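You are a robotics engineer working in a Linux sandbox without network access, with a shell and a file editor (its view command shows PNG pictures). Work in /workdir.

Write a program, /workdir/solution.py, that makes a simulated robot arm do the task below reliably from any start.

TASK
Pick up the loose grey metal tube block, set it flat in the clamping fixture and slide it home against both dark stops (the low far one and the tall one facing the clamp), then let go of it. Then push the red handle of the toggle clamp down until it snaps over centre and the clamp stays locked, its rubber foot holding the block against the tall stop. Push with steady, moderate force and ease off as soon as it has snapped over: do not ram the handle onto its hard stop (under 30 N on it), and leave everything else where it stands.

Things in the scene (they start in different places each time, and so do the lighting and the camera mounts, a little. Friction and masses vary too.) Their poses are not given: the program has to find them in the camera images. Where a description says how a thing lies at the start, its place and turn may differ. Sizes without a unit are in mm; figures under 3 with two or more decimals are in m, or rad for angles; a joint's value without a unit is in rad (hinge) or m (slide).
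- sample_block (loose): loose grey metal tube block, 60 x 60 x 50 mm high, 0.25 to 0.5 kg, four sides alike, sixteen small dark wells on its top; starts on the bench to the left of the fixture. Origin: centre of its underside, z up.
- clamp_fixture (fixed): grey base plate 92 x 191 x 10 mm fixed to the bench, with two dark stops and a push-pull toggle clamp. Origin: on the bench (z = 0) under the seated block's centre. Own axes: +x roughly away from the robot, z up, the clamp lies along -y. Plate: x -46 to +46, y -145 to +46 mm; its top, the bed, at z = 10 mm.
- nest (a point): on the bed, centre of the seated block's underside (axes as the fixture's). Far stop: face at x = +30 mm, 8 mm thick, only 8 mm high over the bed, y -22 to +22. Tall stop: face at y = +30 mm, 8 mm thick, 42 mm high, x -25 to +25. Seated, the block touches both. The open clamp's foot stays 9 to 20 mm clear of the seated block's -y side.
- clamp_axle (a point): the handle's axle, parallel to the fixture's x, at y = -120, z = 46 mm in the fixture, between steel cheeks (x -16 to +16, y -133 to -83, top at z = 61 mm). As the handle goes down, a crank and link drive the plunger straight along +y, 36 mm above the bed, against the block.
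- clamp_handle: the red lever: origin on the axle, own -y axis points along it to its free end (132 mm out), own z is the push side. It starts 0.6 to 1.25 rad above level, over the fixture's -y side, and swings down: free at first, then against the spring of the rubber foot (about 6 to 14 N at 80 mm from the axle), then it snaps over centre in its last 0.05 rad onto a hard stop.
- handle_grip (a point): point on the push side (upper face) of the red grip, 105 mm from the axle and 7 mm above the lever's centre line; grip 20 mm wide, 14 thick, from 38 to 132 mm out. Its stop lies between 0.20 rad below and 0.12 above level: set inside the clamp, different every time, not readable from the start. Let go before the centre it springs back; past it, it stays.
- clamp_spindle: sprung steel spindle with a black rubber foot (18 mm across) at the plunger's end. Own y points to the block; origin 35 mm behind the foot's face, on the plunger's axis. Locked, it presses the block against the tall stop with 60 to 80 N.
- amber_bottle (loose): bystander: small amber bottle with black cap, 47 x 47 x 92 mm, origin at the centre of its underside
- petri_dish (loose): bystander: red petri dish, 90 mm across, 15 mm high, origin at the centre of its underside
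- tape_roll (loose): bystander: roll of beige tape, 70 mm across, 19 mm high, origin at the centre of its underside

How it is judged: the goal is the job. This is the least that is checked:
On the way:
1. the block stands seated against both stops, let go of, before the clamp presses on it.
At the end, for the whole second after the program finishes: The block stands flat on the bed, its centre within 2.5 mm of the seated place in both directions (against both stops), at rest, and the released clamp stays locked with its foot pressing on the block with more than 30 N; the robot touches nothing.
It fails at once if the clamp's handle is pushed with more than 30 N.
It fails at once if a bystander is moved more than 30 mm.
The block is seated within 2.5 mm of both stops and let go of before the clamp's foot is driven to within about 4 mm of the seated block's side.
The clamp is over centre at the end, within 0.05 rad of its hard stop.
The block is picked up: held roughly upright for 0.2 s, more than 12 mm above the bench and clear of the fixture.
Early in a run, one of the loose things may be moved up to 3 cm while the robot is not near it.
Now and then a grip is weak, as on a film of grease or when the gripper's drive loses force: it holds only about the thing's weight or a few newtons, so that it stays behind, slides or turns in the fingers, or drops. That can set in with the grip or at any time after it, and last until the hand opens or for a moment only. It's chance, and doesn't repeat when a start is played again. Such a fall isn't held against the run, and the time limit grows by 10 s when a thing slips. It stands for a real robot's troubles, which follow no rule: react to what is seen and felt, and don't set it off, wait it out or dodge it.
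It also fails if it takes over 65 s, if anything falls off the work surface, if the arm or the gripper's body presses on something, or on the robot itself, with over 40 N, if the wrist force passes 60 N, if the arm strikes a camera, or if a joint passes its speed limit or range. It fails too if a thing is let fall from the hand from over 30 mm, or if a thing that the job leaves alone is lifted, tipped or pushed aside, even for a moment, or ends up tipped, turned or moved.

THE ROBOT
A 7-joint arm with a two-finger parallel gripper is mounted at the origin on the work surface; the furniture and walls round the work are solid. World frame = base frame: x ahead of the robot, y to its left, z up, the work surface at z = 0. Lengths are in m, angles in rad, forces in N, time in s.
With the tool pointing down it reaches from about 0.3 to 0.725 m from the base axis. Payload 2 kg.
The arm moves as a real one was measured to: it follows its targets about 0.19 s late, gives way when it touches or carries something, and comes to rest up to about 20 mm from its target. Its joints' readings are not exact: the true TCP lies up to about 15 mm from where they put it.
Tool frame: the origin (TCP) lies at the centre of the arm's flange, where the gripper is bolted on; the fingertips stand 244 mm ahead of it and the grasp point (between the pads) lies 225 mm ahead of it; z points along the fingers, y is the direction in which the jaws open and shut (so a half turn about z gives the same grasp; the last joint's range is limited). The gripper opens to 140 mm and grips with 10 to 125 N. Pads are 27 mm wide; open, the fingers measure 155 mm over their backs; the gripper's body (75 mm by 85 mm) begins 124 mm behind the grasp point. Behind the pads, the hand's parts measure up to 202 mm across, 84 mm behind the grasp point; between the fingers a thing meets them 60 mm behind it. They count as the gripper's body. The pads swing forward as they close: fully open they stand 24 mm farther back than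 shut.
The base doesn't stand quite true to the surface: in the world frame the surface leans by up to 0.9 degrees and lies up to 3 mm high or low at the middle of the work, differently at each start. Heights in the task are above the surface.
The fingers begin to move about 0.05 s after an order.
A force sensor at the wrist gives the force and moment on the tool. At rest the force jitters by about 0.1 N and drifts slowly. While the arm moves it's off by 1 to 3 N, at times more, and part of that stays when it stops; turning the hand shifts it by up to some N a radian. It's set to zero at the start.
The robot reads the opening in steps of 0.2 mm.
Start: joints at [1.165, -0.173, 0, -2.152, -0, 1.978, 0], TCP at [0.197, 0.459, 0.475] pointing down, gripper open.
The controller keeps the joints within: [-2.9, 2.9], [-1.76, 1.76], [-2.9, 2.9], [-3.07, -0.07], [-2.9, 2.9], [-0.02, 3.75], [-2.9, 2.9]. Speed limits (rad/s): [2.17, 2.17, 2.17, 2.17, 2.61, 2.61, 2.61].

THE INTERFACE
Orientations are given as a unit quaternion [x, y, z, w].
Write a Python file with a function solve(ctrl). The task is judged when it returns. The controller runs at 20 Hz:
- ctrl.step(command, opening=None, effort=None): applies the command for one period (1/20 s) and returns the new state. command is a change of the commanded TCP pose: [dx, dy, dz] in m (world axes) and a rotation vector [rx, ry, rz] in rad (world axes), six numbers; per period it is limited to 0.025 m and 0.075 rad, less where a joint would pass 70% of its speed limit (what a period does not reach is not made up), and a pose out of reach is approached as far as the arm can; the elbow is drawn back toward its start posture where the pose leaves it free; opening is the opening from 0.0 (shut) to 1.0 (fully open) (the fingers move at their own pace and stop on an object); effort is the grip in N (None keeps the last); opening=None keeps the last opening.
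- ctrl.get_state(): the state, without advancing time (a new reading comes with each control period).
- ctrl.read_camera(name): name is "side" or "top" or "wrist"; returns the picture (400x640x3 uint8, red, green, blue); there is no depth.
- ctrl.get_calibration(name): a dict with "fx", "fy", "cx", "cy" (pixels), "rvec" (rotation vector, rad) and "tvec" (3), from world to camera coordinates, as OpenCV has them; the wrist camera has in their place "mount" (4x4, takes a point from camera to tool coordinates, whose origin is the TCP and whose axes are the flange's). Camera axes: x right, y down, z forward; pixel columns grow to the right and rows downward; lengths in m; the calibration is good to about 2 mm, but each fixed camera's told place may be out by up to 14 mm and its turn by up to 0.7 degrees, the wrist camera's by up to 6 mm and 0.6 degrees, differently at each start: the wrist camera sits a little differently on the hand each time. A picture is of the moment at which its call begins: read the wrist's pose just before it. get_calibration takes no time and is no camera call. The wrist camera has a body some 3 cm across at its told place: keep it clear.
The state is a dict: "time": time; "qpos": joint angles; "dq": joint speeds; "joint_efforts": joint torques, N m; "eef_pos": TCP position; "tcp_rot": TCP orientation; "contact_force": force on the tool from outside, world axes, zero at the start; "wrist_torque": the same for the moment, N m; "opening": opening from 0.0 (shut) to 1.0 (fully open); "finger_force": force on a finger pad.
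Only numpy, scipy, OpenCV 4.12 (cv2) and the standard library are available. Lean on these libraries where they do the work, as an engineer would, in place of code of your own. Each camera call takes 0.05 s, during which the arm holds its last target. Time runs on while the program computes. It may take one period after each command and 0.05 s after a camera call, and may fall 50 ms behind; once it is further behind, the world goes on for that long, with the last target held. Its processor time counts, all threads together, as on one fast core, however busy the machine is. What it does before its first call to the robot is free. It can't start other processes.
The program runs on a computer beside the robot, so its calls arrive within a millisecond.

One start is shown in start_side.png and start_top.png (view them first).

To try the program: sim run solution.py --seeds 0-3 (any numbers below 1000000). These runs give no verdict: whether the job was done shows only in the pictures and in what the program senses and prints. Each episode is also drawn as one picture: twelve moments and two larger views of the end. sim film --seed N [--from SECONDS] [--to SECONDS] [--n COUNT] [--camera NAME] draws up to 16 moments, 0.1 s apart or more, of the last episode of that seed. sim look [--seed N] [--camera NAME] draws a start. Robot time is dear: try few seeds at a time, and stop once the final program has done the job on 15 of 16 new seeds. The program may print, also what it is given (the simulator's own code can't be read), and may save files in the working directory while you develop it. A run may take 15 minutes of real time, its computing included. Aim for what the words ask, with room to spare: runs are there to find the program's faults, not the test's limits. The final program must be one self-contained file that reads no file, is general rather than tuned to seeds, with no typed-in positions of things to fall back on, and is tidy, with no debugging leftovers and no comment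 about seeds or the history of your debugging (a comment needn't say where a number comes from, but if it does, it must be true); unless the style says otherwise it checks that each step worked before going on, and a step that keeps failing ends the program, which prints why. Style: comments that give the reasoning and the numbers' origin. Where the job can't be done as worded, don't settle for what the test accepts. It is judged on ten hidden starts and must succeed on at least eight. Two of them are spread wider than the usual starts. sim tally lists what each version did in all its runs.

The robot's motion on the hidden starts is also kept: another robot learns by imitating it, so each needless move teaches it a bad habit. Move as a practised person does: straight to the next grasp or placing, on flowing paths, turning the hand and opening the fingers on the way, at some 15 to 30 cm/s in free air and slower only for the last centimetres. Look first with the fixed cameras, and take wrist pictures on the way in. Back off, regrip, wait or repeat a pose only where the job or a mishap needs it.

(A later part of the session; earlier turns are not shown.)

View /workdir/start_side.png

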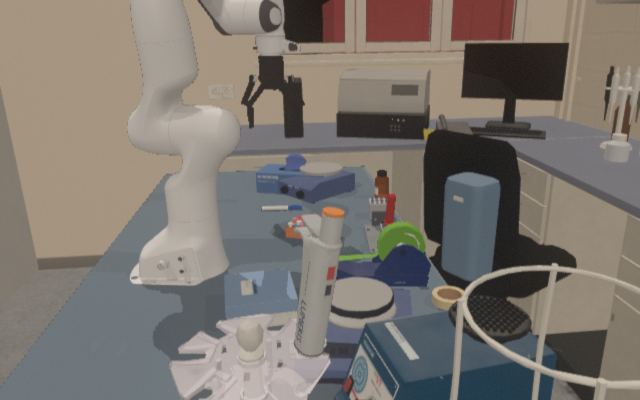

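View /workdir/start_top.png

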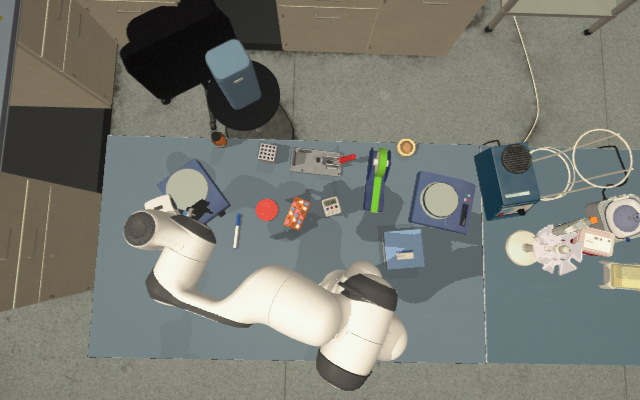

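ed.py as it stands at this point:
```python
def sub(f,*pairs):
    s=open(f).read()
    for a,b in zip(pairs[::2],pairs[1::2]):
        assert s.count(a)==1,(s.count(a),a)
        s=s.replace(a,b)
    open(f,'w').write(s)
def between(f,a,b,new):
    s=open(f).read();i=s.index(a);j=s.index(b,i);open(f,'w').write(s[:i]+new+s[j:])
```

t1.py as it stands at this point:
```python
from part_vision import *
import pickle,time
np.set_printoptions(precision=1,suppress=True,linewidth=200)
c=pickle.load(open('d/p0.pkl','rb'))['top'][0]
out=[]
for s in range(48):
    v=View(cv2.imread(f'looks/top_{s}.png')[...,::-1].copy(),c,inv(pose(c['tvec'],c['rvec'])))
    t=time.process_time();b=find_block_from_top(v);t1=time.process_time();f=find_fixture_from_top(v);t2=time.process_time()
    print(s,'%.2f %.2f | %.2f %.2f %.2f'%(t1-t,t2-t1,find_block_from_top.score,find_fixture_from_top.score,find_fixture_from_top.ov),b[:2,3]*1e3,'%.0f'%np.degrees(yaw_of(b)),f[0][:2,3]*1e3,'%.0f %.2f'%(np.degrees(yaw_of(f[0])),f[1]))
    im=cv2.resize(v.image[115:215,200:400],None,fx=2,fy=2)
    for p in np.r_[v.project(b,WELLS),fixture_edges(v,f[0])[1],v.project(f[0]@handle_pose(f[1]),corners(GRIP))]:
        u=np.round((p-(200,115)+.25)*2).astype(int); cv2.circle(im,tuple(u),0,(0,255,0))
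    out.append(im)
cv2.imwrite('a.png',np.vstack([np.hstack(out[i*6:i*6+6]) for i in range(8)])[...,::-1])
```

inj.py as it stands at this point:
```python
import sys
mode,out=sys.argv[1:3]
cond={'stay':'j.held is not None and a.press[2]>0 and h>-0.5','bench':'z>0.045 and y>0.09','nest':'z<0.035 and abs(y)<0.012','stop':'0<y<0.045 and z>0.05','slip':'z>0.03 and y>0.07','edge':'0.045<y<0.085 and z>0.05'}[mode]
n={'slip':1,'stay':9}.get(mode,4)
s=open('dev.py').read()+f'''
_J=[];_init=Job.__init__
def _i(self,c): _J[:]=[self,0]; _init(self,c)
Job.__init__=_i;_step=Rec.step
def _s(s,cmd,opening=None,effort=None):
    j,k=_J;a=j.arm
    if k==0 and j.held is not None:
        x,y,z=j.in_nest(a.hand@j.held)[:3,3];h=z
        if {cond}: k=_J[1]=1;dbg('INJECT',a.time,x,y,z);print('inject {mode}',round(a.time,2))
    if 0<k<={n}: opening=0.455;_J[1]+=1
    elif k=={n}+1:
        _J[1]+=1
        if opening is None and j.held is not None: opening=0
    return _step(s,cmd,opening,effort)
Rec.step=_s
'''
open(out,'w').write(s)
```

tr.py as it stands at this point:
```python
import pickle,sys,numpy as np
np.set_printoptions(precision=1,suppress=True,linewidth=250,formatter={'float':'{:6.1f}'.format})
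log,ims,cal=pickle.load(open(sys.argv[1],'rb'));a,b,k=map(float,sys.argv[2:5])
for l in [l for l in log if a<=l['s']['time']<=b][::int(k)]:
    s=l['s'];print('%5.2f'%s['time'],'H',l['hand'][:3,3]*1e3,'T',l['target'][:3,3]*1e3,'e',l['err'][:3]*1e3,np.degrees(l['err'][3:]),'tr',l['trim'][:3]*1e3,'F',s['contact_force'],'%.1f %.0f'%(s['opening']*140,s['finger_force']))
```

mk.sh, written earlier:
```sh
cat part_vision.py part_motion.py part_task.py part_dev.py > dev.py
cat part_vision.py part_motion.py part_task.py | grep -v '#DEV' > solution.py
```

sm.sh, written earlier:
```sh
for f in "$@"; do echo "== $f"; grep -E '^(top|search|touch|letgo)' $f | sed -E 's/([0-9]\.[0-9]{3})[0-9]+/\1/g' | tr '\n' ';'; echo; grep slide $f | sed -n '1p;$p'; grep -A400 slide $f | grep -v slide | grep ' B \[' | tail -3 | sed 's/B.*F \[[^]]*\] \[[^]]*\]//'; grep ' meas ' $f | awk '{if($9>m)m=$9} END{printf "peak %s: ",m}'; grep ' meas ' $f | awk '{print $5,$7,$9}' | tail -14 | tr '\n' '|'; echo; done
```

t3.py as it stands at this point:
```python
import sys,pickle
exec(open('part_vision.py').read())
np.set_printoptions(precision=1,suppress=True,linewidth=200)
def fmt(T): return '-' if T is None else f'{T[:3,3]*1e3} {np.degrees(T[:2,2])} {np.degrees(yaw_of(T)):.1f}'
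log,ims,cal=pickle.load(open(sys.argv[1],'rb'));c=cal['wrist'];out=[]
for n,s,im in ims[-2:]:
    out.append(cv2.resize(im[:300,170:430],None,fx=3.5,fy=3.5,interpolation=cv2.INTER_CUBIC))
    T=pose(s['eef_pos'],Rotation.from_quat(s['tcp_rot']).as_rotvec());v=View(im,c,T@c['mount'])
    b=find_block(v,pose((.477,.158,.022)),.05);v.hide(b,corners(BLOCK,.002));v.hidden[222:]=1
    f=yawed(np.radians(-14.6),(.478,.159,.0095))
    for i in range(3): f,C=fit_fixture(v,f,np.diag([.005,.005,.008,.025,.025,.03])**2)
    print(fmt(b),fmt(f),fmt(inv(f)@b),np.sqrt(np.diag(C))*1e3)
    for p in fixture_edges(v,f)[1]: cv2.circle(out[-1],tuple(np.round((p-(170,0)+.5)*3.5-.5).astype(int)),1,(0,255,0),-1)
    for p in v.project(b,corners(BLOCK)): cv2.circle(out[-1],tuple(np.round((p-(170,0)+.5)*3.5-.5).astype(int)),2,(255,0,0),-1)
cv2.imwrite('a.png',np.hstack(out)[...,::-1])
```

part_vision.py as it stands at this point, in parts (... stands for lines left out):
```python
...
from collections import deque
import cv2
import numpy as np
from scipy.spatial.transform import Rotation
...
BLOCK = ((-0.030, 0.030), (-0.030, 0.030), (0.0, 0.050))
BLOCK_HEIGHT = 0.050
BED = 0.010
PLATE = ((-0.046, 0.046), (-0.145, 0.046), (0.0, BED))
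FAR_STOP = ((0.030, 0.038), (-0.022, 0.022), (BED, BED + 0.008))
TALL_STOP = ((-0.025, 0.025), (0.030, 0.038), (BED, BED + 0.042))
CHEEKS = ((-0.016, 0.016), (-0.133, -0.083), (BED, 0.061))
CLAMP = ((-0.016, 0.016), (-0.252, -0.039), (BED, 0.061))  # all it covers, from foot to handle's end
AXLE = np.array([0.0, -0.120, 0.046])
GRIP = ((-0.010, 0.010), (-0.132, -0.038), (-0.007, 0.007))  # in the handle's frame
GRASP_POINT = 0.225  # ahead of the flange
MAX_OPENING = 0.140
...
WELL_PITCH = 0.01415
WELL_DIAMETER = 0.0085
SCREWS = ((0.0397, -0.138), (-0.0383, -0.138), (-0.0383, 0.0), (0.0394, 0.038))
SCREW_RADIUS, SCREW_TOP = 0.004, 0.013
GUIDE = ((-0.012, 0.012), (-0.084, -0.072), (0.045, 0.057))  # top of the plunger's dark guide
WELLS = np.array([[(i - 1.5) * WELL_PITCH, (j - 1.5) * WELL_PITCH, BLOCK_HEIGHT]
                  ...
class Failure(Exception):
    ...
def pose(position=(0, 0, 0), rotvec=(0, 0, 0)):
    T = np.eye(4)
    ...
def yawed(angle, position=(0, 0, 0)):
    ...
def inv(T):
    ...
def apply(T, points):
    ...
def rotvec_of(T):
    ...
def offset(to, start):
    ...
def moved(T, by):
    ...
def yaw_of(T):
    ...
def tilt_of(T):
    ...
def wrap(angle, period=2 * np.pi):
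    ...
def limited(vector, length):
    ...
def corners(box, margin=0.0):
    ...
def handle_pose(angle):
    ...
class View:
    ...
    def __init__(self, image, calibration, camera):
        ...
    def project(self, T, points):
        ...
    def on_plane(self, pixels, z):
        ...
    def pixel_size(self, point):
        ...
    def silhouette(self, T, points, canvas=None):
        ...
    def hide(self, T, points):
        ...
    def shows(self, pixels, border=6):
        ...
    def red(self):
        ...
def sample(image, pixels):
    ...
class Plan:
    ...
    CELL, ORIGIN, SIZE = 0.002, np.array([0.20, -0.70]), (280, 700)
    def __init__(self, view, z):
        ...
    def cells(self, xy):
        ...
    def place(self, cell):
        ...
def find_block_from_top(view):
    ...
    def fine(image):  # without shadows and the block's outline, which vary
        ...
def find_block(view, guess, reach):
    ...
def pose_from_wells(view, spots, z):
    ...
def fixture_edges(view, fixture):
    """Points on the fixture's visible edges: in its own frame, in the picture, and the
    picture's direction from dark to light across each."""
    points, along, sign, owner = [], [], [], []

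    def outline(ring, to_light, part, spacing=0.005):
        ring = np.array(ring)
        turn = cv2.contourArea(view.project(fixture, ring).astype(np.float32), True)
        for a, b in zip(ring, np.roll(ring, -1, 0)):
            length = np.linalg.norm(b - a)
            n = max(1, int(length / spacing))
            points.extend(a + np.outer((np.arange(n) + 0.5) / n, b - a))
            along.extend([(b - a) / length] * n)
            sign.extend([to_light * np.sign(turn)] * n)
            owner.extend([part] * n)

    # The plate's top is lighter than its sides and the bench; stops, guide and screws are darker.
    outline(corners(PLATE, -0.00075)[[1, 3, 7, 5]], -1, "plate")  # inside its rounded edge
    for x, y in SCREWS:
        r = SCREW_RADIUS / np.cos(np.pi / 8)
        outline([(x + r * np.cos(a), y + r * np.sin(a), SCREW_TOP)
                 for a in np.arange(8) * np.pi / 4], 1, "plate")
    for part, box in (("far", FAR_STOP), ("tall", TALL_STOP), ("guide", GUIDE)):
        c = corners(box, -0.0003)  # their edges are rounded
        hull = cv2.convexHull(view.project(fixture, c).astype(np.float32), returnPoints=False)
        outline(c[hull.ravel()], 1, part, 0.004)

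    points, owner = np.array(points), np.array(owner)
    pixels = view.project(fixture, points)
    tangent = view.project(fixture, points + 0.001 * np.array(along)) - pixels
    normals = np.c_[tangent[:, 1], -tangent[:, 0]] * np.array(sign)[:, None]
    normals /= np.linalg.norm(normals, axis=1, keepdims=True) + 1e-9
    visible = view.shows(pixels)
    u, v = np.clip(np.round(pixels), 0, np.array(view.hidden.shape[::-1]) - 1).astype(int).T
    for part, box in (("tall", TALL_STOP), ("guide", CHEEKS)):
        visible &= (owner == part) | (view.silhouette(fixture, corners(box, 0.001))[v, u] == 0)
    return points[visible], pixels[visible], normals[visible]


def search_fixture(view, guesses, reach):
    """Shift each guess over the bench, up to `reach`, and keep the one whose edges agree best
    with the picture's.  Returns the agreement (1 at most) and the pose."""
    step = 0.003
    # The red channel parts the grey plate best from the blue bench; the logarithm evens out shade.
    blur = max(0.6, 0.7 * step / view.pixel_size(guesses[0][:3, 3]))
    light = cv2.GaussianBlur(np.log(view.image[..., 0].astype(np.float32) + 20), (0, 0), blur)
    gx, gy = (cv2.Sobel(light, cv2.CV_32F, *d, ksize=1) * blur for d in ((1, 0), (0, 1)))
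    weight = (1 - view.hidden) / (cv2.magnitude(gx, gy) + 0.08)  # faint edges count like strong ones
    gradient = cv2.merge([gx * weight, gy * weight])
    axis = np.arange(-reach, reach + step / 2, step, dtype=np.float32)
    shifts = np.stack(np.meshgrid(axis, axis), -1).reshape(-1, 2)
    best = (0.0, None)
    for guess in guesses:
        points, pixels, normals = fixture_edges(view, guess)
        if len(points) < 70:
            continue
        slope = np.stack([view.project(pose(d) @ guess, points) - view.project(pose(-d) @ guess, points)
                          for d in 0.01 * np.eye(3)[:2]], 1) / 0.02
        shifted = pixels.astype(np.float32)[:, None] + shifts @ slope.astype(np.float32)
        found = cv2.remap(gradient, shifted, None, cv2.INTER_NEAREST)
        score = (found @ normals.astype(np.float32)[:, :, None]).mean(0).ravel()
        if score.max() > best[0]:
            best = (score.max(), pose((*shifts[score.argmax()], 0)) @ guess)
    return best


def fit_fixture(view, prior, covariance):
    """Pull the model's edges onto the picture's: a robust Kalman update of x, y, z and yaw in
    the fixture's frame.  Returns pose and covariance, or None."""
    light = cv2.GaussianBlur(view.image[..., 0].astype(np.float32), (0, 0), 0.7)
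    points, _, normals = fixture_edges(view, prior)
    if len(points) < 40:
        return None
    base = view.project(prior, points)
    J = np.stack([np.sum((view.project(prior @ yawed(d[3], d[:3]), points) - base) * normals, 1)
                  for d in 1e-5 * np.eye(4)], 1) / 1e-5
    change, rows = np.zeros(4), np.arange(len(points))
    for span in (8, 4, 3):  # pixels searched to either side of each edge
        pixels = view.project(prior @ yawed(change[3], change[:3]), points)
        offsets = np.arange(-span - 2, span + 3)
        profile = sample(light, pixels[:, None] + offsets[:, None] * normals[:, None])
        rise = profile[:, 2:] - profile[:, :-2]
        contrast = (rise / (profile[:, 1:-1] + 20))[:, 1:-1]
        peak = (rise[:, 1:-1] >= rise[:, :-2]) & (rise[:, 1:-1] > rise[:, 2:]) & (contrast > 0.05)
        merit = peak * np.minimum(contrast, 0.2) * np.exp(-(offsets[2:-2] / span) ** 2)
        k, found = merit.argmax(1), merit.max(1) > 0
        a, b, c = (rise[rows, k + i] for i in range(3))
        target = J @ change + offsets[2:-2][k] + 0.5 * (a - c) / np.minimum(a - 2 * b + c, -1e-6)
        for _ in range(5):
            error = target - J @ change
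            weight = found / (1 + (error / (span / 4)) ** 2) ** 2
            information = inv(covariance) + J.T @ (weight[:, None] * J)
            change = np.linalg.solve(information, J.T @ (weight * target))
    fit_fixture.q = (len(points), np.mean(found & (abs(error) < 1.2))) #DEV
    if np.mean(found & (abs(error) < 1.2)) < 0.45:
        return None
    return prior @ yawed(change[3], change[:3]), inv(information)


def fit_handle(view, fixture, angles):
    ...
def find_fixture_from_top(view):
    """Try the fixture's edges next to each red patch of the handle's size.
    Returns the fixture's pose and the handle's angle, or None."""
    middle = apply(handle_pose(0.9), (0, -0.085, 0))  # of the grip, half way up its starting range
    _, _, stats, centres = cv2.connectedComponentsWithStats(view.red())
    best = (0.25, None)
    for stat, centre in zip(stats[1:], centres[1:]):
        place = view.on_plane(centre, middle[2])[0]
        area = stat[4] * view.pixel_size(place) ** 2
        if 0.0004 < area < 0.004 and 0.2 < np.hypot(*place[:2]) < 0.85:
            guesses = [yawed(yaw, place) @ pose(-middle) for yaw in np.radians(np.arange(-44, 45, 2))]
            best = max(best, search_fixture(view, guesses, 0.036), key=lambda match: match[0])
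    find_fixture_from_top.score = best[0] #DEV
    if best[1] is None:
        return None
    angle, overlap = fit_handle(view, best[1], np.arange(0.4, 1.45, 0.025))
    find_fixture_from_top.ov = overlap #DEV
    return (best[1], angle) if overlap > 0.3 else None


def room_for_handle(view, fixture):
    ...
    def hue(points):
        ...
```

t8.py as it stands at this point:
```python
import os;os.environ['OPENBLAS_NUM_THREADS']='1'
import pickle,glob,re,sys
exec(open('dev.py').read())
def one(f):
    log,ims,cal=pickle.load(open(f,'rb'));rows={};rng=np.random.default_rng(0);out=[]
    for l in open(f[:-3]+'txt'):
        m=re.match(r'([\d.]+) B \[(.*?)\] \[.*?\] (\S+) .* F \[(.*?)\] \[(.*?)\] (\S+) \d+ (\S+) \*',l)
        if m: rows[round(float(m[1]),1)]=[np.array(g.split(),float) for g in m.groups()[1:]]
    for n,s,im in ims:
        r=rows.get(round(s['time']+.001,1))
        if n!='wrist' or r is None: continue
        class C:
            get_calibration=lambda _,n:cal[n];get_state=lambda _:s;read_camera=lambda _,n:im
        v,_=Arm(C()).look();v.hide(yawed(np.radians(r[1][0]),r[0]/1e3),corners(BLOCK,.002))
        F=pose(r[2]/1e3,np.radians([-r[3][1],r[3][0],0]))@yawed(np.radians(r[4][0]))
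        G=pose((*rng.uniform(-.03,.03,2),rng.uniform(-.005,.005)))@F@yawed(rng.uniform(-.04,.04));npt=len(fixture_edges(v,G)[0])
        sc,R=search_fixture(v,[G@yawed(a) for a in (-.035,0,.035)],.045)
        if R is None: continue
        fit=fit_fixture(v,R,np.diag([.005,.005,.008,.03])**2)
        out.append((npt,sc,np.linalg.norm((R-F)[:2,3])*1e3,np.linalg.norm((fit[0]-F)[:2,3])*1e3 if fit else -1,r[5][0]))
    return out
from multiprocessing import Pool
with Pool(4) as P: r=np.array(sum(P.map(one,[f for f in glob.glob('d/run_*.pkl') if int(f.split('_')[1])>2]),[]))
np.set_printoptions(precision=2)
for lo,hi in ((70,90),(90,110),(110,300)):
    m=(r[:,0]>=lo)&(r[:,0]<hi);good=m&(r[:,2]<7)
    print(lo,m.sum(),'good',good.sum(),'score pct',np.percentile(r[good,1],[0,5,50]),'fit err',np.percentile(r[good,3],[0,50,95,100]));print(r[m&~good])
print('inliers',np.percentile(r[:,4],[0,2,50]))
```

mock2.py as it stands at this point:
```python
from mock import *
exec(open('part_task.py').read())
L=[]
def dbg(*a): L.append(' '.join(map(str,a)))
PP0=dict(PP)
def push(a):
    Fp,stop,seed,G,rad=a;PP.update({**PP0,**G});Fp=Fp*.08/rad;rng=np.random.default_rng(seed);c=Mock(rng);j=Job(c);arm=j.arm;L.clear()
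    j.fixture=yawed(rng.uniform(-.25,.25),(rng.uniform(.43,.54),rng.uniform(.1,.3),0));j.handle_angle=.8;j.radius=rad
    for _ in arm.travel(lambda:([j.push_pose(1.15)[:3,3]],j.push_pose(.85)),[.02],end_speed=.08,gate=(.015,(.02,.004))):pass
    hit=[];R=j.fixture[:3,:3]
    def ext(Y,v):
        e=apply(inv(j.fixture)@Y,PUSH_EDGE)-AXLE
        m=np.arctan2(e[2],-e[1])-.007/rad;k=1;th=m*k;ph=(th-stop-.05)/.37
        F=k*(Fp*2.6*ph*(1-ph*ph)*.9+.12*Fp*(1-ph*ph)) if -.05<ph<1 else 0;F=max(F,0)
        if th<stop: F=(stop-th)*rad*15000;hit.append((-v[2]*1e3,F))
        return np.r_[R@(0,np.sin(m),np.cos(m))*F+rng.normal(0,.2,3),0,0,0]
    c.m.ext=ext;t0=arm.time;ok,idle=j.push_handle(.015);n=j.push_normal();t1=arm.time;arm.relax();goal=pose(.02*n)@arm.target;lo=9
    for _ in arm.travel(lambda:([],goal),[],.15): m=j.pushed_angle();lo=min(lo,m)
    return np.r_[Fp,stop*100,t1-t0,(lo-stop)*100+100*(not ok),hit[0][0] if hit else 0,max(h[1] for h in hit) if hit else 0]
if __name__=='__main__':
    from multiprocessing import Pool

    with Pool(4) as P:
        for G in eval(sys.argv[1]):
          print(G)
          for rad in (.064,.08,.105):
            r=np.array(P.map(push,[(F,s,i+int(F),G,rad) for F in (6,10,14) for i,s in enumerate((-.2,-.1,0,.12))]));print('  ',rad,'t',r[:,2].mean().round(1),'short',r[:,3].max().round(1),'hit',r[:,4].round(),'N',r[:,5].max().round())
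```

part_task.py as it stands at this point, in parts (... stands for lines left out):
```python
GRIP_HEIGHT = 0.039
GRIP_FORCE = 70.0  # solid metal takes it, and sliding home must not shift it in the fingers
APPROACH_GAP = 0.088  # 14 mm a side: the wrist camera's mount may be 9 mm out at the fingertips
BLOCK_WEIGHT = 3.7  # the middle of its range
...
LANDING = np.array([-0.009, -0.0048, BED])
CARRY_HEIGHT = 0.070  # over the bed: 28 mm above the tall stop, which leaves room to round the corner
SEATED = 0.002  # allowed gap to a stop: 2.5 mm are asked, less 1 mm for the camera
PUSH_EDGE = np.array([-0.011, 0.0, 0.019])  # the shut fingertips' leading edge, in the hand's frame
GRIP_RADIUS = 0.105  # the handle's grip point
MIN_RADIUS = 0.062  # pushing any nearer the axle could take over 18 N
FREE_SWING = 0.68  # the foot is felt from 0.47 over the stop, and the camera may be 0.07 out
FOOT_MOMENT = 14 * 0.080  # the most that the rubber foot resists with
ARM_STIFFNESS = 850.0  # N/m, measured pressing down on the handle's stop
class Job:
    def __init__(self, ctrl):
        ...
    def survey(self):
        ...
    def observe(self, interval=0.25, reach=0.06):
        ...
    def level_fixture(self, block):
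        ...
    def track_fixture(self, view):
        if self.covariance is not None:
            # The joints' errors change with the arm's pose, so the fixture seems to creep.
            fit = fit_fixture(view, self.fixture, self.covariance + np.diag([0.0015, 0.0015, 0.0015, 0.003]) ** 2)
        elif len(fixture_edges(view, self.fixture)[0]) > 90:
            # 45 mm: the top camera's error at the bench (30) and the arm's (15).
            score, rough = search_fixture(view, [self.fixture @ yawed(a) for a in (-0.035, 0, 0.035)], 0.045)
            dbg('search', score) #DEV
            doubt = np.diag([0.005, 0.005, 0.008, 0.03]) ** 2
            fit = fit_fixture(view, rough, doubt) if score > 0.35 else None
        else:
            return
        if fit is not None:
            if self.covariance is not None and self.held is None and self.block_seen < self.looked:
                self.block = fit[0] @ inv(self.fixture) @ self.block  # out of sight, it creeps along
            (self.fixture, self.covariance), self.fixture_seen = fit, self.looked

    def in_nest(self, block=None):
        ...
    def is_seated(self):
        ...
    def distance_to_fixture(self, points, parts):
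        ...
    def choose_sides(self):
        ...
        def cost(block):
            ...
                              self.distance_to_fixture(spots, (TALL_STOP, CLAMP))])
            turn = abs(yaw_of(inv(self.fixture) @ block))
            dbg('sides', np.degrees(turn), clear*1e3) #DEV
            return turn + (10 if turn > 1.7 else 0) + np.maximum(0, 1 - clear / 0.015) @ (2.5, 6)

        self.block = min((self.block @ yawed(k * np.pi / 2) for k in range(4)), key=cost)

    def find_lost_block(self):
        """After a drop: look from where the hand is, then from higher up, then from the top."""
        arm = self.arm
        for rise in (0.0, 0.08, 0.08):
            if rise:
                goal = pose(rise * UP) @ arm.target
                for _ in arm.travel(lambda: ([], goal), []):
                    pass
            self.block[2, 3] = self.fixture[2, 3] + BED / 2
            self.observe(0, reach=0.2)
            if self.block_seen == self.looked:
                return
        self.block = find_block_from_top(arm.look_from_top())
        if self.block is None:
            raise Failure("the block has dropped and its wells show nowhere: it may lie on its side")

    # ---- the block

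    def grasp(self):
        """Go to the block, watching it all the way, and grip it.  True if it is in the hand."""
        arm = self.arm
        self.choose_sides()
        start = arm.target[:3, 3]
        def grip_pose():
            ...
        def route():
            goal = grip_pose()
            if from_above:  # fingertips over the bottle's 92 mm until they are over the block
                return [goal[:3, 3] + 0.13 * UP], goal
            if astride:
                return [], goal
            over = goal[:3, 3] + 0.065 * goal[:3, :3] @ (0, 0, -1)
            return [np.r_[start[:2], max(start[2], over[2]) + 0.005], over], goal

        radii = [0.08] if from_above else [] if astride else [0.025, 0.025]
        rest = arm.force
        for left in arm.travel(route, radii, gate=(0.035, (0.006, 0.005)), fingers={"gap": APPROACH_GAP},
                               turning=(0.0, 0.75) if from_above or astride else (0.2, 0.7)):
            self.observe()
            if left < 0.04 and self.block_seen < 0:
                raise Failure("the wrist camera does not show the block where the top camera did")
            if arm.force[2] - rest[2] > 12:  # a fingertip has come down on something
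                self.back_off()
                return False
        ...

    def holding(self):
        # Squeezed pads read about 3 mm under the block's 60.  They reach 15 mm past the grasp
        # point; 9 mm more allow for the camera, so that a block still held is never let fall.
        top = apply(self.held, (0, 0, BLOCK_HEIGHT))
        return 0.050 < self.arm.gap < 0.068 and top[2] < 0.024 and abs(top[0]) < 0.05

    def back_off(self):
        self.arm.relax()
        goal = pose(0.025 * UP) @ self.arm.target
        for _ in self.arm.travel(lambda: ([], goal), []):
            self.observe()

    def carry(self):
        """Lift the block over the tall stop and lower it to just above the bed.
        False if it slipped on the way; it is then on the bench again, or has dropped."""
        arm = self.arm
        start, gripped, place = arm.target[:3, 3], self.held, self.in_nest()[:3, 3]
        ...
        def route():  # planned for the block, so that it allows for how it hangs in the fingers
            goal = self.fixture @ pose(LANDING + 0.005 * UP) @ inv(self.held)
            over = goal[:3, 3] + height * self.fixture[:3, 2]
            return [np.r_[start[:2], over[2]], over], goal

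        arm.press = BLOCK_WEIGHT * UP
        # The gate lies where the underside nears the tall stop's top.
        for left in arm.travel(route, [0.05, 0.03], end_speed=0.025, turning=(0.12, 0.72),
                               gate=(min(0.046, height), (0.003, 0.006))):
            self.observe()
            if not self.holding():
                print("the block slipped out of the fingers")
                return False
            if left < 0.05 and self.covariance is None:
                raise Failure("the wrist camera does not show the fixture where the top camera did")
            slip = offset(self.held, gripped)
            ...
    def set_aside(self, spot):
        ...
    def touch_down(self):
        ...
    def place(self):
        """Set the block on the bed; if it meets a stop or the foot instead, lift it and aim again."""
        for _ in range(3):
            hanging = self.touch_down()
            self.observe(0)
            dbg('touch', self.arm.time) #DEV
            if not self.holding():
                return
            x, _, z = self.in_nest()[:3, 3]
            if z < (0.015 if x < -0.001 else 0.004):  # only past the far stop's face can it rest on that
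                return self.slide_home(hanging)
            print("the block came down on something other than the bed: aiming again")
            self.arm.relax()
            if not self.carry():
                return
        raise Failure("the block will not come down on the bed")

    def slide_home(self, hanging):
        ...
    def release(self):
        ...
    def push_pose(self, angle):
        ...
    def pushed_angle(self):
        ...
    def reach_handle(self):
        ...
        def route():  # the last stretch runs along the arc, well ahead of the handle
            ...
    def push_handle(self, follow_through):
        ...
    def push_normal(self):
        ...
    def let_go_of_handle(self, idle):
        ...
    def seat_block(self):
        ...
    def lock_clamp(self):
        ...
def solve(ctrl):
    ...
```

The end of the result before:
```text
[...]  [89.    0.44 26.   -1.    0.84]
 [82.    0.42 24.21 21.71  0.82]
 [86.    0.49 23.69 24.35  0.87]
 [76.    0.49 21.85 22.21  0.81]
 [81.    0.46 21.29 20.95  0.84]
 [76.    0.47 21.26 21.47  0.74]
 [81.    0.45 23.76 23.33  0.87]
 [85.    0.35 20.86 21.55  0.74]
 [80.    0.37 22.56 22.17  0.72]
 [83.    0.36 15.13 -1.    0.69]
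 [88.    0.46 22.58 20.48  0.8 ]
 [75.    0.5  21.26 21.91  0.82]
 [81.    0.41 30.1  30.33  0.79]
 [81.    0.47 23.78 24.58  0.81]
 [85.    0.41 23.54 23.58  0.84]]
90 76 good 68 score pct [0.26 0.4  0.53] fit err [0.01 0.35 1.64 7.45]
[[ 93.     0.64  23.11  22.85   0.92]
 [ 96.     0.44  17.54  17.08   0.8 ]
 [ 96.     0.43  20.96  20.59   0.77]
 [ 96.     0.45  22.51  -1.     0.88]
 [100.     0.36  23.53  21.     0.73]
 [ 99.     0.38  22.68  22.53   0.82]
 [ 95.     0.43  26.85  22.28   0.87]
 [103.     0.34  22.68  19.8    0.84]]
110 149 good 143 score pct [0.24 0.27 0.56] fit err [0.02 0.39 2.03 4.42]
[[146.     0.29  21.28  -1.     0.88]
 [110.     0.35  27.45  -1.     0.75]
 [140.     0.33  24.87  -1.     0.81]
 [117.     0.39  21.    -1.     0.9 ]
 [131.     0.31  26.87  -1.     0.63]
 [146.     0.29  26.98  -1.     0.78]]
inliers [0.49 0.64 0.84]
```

```bash
cd /workdir; python3 - <<'E'
from ed import *
sub('part_vision.py',
'''in its own frame, in the picture, and the
    picture's direction from dark to light across each."""''','''in its own frame, in the picture, the picture's
    direction from dark to light across each, and whether the edge runs across the plate."""''',
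"return points[visible], pixels[visible], normals[visible]","return points[visible], pixels[visible], normals[visible], abs(np.array(along)[visible, 0]) > 0.7",
"""        points, pixels, normals = fixture_edges(view, guess)
        if len(points) < 70:
            continue
""","""        points, pixels, normals, crosswise = fixture_edges(view, guess)
        # The long edges fit anywhere along the plate, so the crosswise ones must be there too.
        if min(crosswise.sum(), (~crosswise).sum()) < 35:
            continue
""",
"        score = (found @ normals.astype(np.float32)[:, :, None]).mean(0).ravel()\n",
"        agreement = (found @ normals.astype(np.float32)[:, :, None])[..., 0]\n        score = (agreement[crosswise].mean(0) + agreement[~crosswise].mean(0)) / 2\n",
"    points, _, normals = fixture_edges(view, prior)\n    if len(points) < 40:","    points, _, normals, crosswise = fixture_edges(view, prior)\n    if min(crosswise.sum(), (~crosswise).sum()) < 8:",
"""    fit_fixture.q = (len(points), np.mean(found & (abs(error) < 1.2))) #DEV
    if np.mean(found & (abs(error) < 1.2)) < 0.45:""","""    matched = found & (abs(error) < 1.2)
    fit_fixture.q = (crosswise.sum(), min(matched[crosswise].mean(), matched[~crosswise].mean())) #DEV
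    if min(matched[crosswise].mean(), matched[~crosswise].mean()) < 0.4:""")
sub('t8.py',"npt=len(fixture_edges(v,G)[0])","npt=fixture_edges(v,G)[3].sum()","else -1,r[5][0]","else -1,fit_fixture.q[1]","((70,90),(90,110),(110,300))","((0,40),(40,50),(50,300))",
"print(r[m&~good])","print('  inl',np.percentile(r[good,4],[0,5,50]));print(r[m&~good])")
E
sh mk.sh; python3 t8.py; sed -i 's/^cv2.imwrite.*//' t1.py; python3 t1.py | awk '{print $6,$7,$8,$4,$5}' | sort | head -5
```

```text
0 36 good 36 score pct [0.28 0.39 0.52] fit err [-1.    0.35  1.51  1.67]
  inl [0.39 0.43 0.72]
[]
40 70 good 67 score pct [0.29 0.3  0.58] fit err [-1.    0.37  2.87  4.42]
  inl [0.17 0.51 0.79]
[[48.    0.33 27.45 -1.    0.1 ]
 [46.    0.36 21.   -1.    0.1 ]
 [47.    0.28 26.87 -1.    0.1 ]]
50 82 good 79 score pct [0.23 0.24 0.54] fit err [0.02 0.37 1.33 2.93]
  inl [0.45 0.52 0.78]
[[60.    0.26 21.28 -1.    0.07]
 [58.    0.3  24.87 -1.    0.1 ]
 [60.    0.27 26.98 -1.    0.13]]
inliers [0.07 0.1  0.77]
0.32 0.63 [414. | 0.88
0.33 0.63 [374. | 0.86
0.35 0.61 [358. | 0.83
0.37 0.62 [424. | 0.80
0.38 0.51 [400. | 0.81
```

```bash
cd /workdir; python3 - <<'E'
from ed import *
sub('part_vision.py',"mean()) < 0.4:","mean()) < 0.35:  # a false match has 0.1","best = (0.25, None)","best = (0.2, None)")
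sub('part_task.py',"        elif len(fixture_edges(view, self.fixture)[0]) > 90:\n","        else:\n","if score > 0.35 else None\n        else:\n            return\n","if score > 0.2 else None\n",
"""            if left < 0.05 and self.covariance is None:
                raise Failure("the wrist camera does not show the fixture where the top camera did")
""","""            if left < 0.07 and self.covariance is None:
                self.rise(0.08)  # from higher up the block hides less of it
                if self.covariance is None:
                    raise Failure("the wrist camera does not show the fixture where the top camera did")
                return self.carry()
""",
"""    def back_off(self):
        self.arm.relax()
        goal = pose(0.025 * UP) @ self.arm.target
        for _ in self.arm.travel(lambda: ([], goal), []):
            self.observe()
""","""    def rise(self, height, reach=0.06):
        goal = pose(height * UP) @ self.arm.target
        for _ in self.arm.travel(lambda: ([], goal), []):
            self.observe(reach=reach)
""",
"                self.back_off()\n","                arm.relax()\n                self.rise(0.025)\n")
between('part_task.py',"    def find_lost_block","    # ---- the block",'''    def find_lost_block(self):
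        """After a drop: look wider, then from higher up, and last from the top camera."""
        lost = self.arm.time
        self.block[2, 3] = self.fixture[2, 3] + BED / 2
        self.observe(0, reach=0.2)
        for _ in range(2):
            if self.block_seen < lost:
                self.rise(0.08, reach=0.2)
        if self.block_seen < lost:
            self.block, self.block_seen = find_block_from_top(self.arm.look_from_top()), -np.inf
            if self.block is None:
                raise Failure("the block has dropped and its wells show nowhere: it may lie on its side")

''')
sub('part_task.py',"            over = goal[:3, 3] + height * self.fixture[:3, 2]\n            return [np.r_[start[:2], over[2]], over], goal","            over = goal[:3, 3] + height * self.fixture[:3, 2]\n            return [np.r_[start[:2], max(start[2], over[2])], over], goal")
E
sh mk.sh; for m in stay stop edge; do python3 inj.py $m inj_$m.py; done; touch d/stamp; (sim run inj_stay.py --seeds 106; sim run inj_stop.py --seeds 110-111;  sim run inj_edge.py --seeds 112-113) | grep -v '^  printed'; sh sm.sh $(find d -name 'run_*.txt' -newer d/stamp | sort)
```

```text
seed 106: ran (15.08 s, 0.23 s of it while the program computed)
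  peaks (forces smoothed over 0.04 s; joint_speed as a share of its limit): {'wrist_N': 12.32, 'joint_speed': 0.39}
    inject stay 3.03
    the block is slipping: setting it down for a new grip
    the block is not seated: taking it again
    done: the block is seated and the clamp is locked
    d/run_21_7704 end 13.78
seed 106 drawn, picture: /workdir/pics/film_24_106.png
1 run
seed 110: ran (8.33 s, 0.38 s of it while the program computed)
  peaks (forces smoothed over 0.04 s; joint_speed as a share of its limit): {'wrist_N': 7.85, 'joint_speed': 0.53}
    inject stop 4.28
    the block slipped out of the fingers
    stopped: the block has dropped and its wells show nowhere: it may lie on its side
    d/run_23_6333 end 7.03
seed 111: ran (8.42 s, 0.42 s of it while the program computed)
  peaks (forces smoothed over 0.04 s; joint_speed as a share of its limit): {'wrist_N': 10.34, 'joint_speed': 0.47}
    inject stop 4.37
    the block slipped out of the fingers
    stopped: the block has dropped and its wells show nowhere: it may lie on its side
    d/run_22_5613 end 7.12
seed 110 drawn, picture: /workdir/pics/film_26_110.png
seed 111 drawn, picture: /workdir/pics/film_26_111.png
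2 run
seed 112: ran (15.94 s, 0.24 s of it while the program computed)
  peaks (forces smoothed over 0.04 s; joint_speed as a share of its limit): {'wrist_N': 30.11, 'joint_speed': 0.49}
    inject edge 4.04
    the block came down on something other than the bed: aiming again
    done: the block is seated and the clamp is locked
    d/run_25_0573 end 14.64
seed 113: ran (8.12 s, 0.33 s of it while the program computed)
  peaks (forces smoothed over 0.04 s; joint_speed as a share of its limit): {'wrist_N': 9.88, 'joint_speed': 0.51}
    inject edge 4.06
    the block slipped out of the fingers
    stopped: the block has dropped and its wells show nowhere: it may lie on its side
    d/run_24_6076 end 6.83
seed 112 drawn, picture: /workdir/pics/film_28_112.png
seed 113 drawn, picture: /workdir/pics/film_28_113.png
2 run
== d/run_21_7704.txt
top [412. 282.   0.] [0. 0.] 0.0 [511.7 178.7  -0. ] [0. 0.] -4.0 1.150 0.105;search 0.0;search 0.0;search 0.0;search 0.0;search 0.623;touch 6.583;letgo 0.129 [-1.1 -1.  -0.8  0. ] 0.179 0.935;
6.58 slide [7.6 3.9] [ 0.1 -0.1] 2.3 [0. 0.] [False False]
7.18 slide [-0.7 -0. ] [4.5 4.7] 6.2 [4.4 5.2] [ True  True]
7.63  -4.9 25 0.68 * rel [-0.3 -0.1  0.4] [-0.1  0.3] 0.7
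7.88  -4.9 27 0.70 * rel [-0.1 -0.1  0.3] [-0.2  0.3] 0.7
8.13  -4.9 53 0.75 * rel [-0.3  0.4 -1.1] [0.1 0.3] 0.6
peak 5.9: 0.179 0.4 1.2|0.176 0.4 1.0|0.173 0.4 1.1|0.171 0.3 0.8|0.167 0.3 0.9|0.163 0.3 0.4|0.159 0.3 0.5|0.154 0.2 0.0|0.149 0.1 0.0|0.144 -0.2 0.0|0.140 -0.3 0.0|0.136 -0.2 0.0|0.133 -0.1 0.0|0.129 -0.2 0.0|
== d/run_22_5613.txt
top [420. 232.   0.] [0. 0.] 10.0 [427.1 118.3  -0. ] [0. 0.] 0.0 1.125 0.094;search 0.0;search 0.0;search 0.0;search 0.0;search 0.0;search 0.0;search 0.648;
peak : 
== d/run_23_6333.txt
top [432. 370.   0.] [ 0. -0.] -30.0 [486.2 208.2  -0. ] [0. 0.] -4.0 1.100 0.105;search 0.0;search 0.0;search 0.0;search 0.545;
peak : 
== d/run_24_6076.txt
top [376. 334.   0.] [ 0. -0.] -25.0 [501.3 124.1  -0. ] [0. 0.] 0.0 1.050 0.086;search 0.0;search 0.0;search 0.0;search 0.0;search 0.0;search 0.0;search 0.0;search 0.0;search 0.0;search 0.0;search 0.0;search 0.0;search 0.719;
peak : 
== d/run_25_0573.txt
top [464. 356.   0.] [0. 0.] 10.0 [473.7 181.9  -0. ] [0. 0.] -14.0 0.950 0.105;search 0.0;search 0.0;search 0.0;search 0.0;search 0.0;search 0.0;search 0.359;touch 5.441;touch 7.241;letgo -0.038 [-1.1 -1.  -0.8 -0.2] -0.100 0.931;
7.24 slide [7.4 3.8] [ 0.8 -1. ] 8.1 [0. 0.] [False False]
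7.74 slide [-0.1  0.1] [4.  4.4] 5.1 [4.4 4. ] [ True  True]
8.19  -14.3 61 0.72 * rel [-0.4 -0.4  1.6] [-0.8  0.1] 0.0
8.44  -14.3 61 0.84 * rel [-0.4 -0.4  1.9] [-0.7 -0. ] 0.1
8.69  -14.4 59 0.80 * rel [ 0.1 -0.2  1.8] [-1.2 -0.4] 0.0
peak 5.7: 0.028 2.3 1.8|0.024 2.4 1.7|0.022 2.4 1.9|0.020 2.5 2.0|0.019 2.4 2.2|0.016 2.4 1.9|0.012 2.4 1.8|0.005 2.3 1.6|-0.004 2.3 1.0|-0.013 2.2 0.2|-0.022 1.9 0.0|-0.031 1.3 0.0|-0.037 0.9 0.0|-0.039 0.9 0.0|
```

```bash
cd /workdir; python3 - <<'E'
import pickle,glob,cv2,numpy as np
o=[]
for k in (22,23,24):
    log,ims,cal=pickle.load(open(glob.glob(f'd/run_{k}_*.pkl')[0],'rb'))
    t=[float(l.split()[1]) for l in open(glob.glob(f'd/run_{k}_*.txt')[0]) if 'INJECT' in l][0]
    o.append(np.hstack([min(ims,key=lambda i:abs(i[1]['time']-t-d))[2] for d in (.3,.9)]+[ims[-2][2]]))
cv2.imwrite('a.png',np.vstack(o)[...,::-1])
E
grep -B1 -A16 INJECT d/run_25_*.txt | sed 's/ F \[[^]]*\] \[[^]]*\]//' | cut -c1-200; python3 tr.py d/run_25_*.pkl 4 7.3 2 | cut -c1-66,150-
```

View /workdir/a.png

```text
3.99 B [472.  254.9  84.1] [-1.8  0.2] -4.7 inhand [ -3.9  -0.7 -38.7] [-0.1  0.1] 0.9 -14.7 52 0.21   rel [-24.4  92.2  80.7] [-0.1 -0.1] 10.0
INJECT 4.0417 -0.021542165124112944 0.07876933593082813 0.07883433036719156
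4.24 B [474.8 193.5  58.9] [-6.9  4.8] -11.9 inhand [  1.9  -2.4 -59.3] [-6.3  3.4] 2.0 -14.7 16 0.56 * rel [-8.3 31.8 47.8] [-6.2  3.1] 2.8
4.49 B [465.6 183.7  51.1] [ -9.1 -33.9] -17.0 inhand [ -5.3  17.4 -62.7] [  0.8 -33.9] -0.8 -14.7 15 0.87 * rel [-13.9  17.9  39.2] [  1.2 -34.9] -2.3
4.74 B [461.4 175.5  47.2] [ -7.  -34.8] -17.0 inhand [ -5.3  17.4 -62.5] [  0.7 -33.9] -0.8 -14.7 38 0.32   rel [-16.    8.9  35.4] [  3.5 -35.3] -2.3
4.99 B [462.8 177.4  45.4] [ -5.9 -29.7] -16.6 inhand [ -5.1  18.3 -62.5] [  0.5 -34.7] -0.9 -14.6 30 0.40 * rel [-16.4  11.   32.2] [  3.3 -30. ] -2.0
5.39 B [463.8 175.7  47.9] [ -4.8 -22.3] -16.8 inhand [ -5.2  18.1 -62.4] [  0.5 -34.6] -1.0 -14.5 29 0.45 * rel [-15.3   9.4  34.7] [  2.5 -22.6] -2.3
touch 5.4417
5.64 B [463.9 175.1  49.5] [ -4.5 -21.5] -16.8 inhand [ -5.1  17.5 -62.4] [  0.5 -34. ] -0.9 -14.5 30 0.53 * rel [-15.1   9.2  35.7] [  2.7 -21.7] -2.3
5.89 B [460.9 173.7  70.4] [ -3.4 -19. ] -16.0 inhand [ -5.2  17.6 -62.6] [  0.7 -34.1] -0.8 -14.4 29 0.45 * rel [-17.7   8.2  55.4] [  3.1 -19.1] -1.6
6.14 B [459.4 172.1  84.9] [ -2.8 -12.4] -15.3 inhand [ -5.2  17.8 -62.7] [  0.7 -34.1] -0.8 -14.4 45 0.51 * rel [-19.    7.5  70.9] [  2.  -12.5] -1.0
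6.39 B [460.8 164.7  56.6] [-1.8 -2.2] -14.1 inhand [ -5.1  17.9 -62.7] [  0.6 -34.2] -0.9 -14.2 57 0.82 * rel [-16.6  -2.2  43.3] [ 0.5 -2.4] 0.1
6.64 B [465.9 160.9  30.2] [-1.4  0.3] -14.0 inhand [ -5.2  18.  -62.5] [  0.6 -34.3] -0.9 -14.1 55 0.78 * rel [-10.7  -5.1  16.4] [0.3 0.2] 0.1
7.19 B [469.5 161.7  15.6] [-1.7  0.3] -14.0 inhand [ -5.2  17.7 -62.4] [  0.6 -34.2] -0.9 -14.1 54 0.69 * rel [-7.5 -3.8  1.9] [0.  0.1] 0.1
touch 7.2417
7.24 slide [7.4 3.8] [ 0.8 -1. ] 8.1 [0. 0.] [False False]
7.29 slide [7.4 3.8] [ 0.8 -0.4] 7.3 [0.8 0.8] [False False]
7.34 slide [7.4 3.8] [ 0.9 -0.5] 7.0 [1.2 1.2] [False False]
 4.09 H [ 473.6  228.1  119.3] T [ 465.5  185.9  117.6] e [  -8.0 -3.0] 57.5 74
 4.19 H [ 472.3  206.2  117.8] T [ 465.6  169.6  113.7] e [  -6.7  6.9] 63.6 4
 4.34 H [ 471.3  178.9  117.9] T [ 466.4  157.7  109.2] e [  -5.7  0.4] 63.6 0
 4.44 H [ 467.7  166.5  114.7] T [ 466.9  156.4  111.6] e [  -1.9 -2.9] 55.6 73
 4.59 H [ 462.2  158.9  111.5] T [ 469.4  166.6  104.8] e [   4.5 -2.2] 55.6 73
 4.69 H [ 463.2  153.8  109.6] T [ 471.5  176.2   99.3] e [   4.4 -2.6] 55.6 73
 4.84 H [ 465.5  160.1  106.8] T [ 472.6  179.9   88.2] e [   5.1 12.5] 55.6 74
 4.94 H [ 466.5  162.8  108.8] T [ 473.1  181.2   81.1] e [   5.3 12.0] 55.6 74
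 5.09 H [ 467.6  166.3  110.4] T [ 473.8  181.8   78.4] e [   5.3 21.5] 55.6 74
 5.19 H [ 468.0  168.2  111.3] T [ 473.8  181.8   75.9] e [   5.2 20.5] 55.6 74
 5.29 H [ 468.6  171.1  112.5] T [ 473.8  181.8   73.4] e [   5.0 21.4] 55.6 74
 5.39 H [ 469.0  171.3  112.6] T [ 473.8  181.8   70.9] e [   4.8 25.3] 55.6 75
 5.54 H [ 469.1  171.2  112.7] T [ 469.2  171.4  123.1] e [   0.0 22.2] 55.6 74
 5.64 H [ 469.3  171.5  114.2] T [ 469.4  172.1  134.7] e [  -0.2 -2.6] 55.6 73
 5.79 H [ 468.7  174.7  123.4] T [ 470.5  175.2  148.1] e [   0.6 -3.3] 55.6 73
 5.89 H [ 467.2  173.2  135.4] T [ 471.8  178.8  148.8] e [   2.6 -2.9] 55.6 73
 6.04 H [ 466.5  179.4  149.1] T [ 473.4  180.8  134.0] e [   4.7 -0.4] 55.6 73
 6.14 H [ 466.1  179.7  149.5] T [ 473.8  180.7  124.8] e [   6.3  0.8] 55.6 73
 6.29 H [ 466.0  180.6  134.6] T [ 474.5  179.8  112.4] e [   7.6 -0.7] 55.6 73
 6.39 H [ 468.2  183.8  118.7] T [ 474.9  179.5  104.3] e [   5.9 -3.4] 55.6 73
 6.54 H [ 472.2  184.1   98.1] T [ 475.7  181.0   91.8] e [   2.6 -3.6] 55.6 73
 6.64 H [ 473.8  182.8   91.2] T [ 476.1  181.6   83.9] e [   1.4 -3.1] 55.6 73
 6.79 H [ 476.0  182.5   86.2] T [ 475.8  182.2   79.9] e [  -0.1 -3.0] 55.6 73
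 6.89 H [ 476.6  182.9   85.5] T [ 475.8  182.2   77.4] e [  -0.7 -2.1] 55.6 73
 6.99 H [ 477.2  183.6   83.4] T [ 475.8  182.2   74.9] e [  -1.4 -1.8] 55.6 73
 7.09 H [ 477.2  183.8   79.6] T [ 475.8  182.2   72.4] e [  -1.4 -2.3] 55.6 73
 7.19 H [ 477.2  183.5   76.5] T [ 475.8  182.2   69.9] e [  -1.4  5.9] 55.6 73
```

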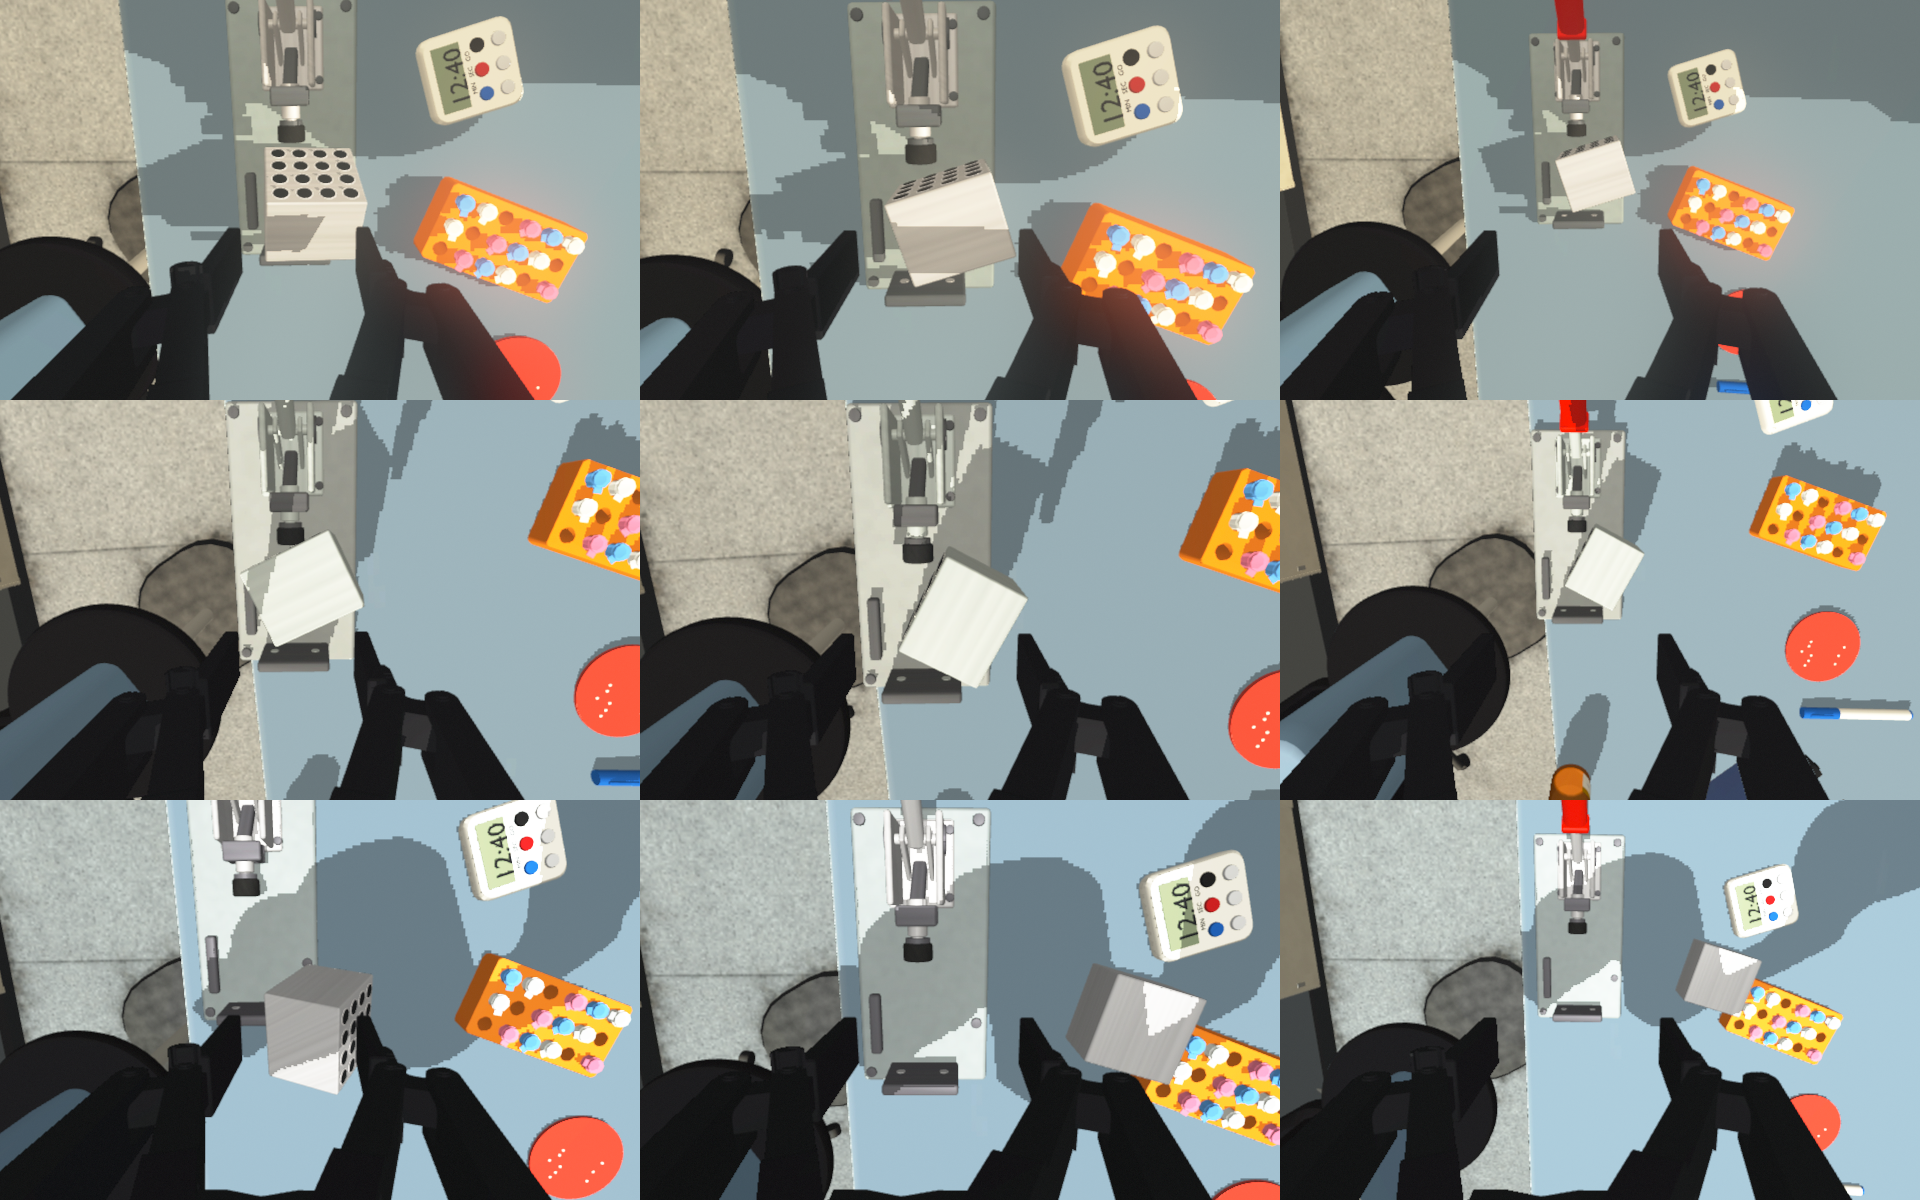

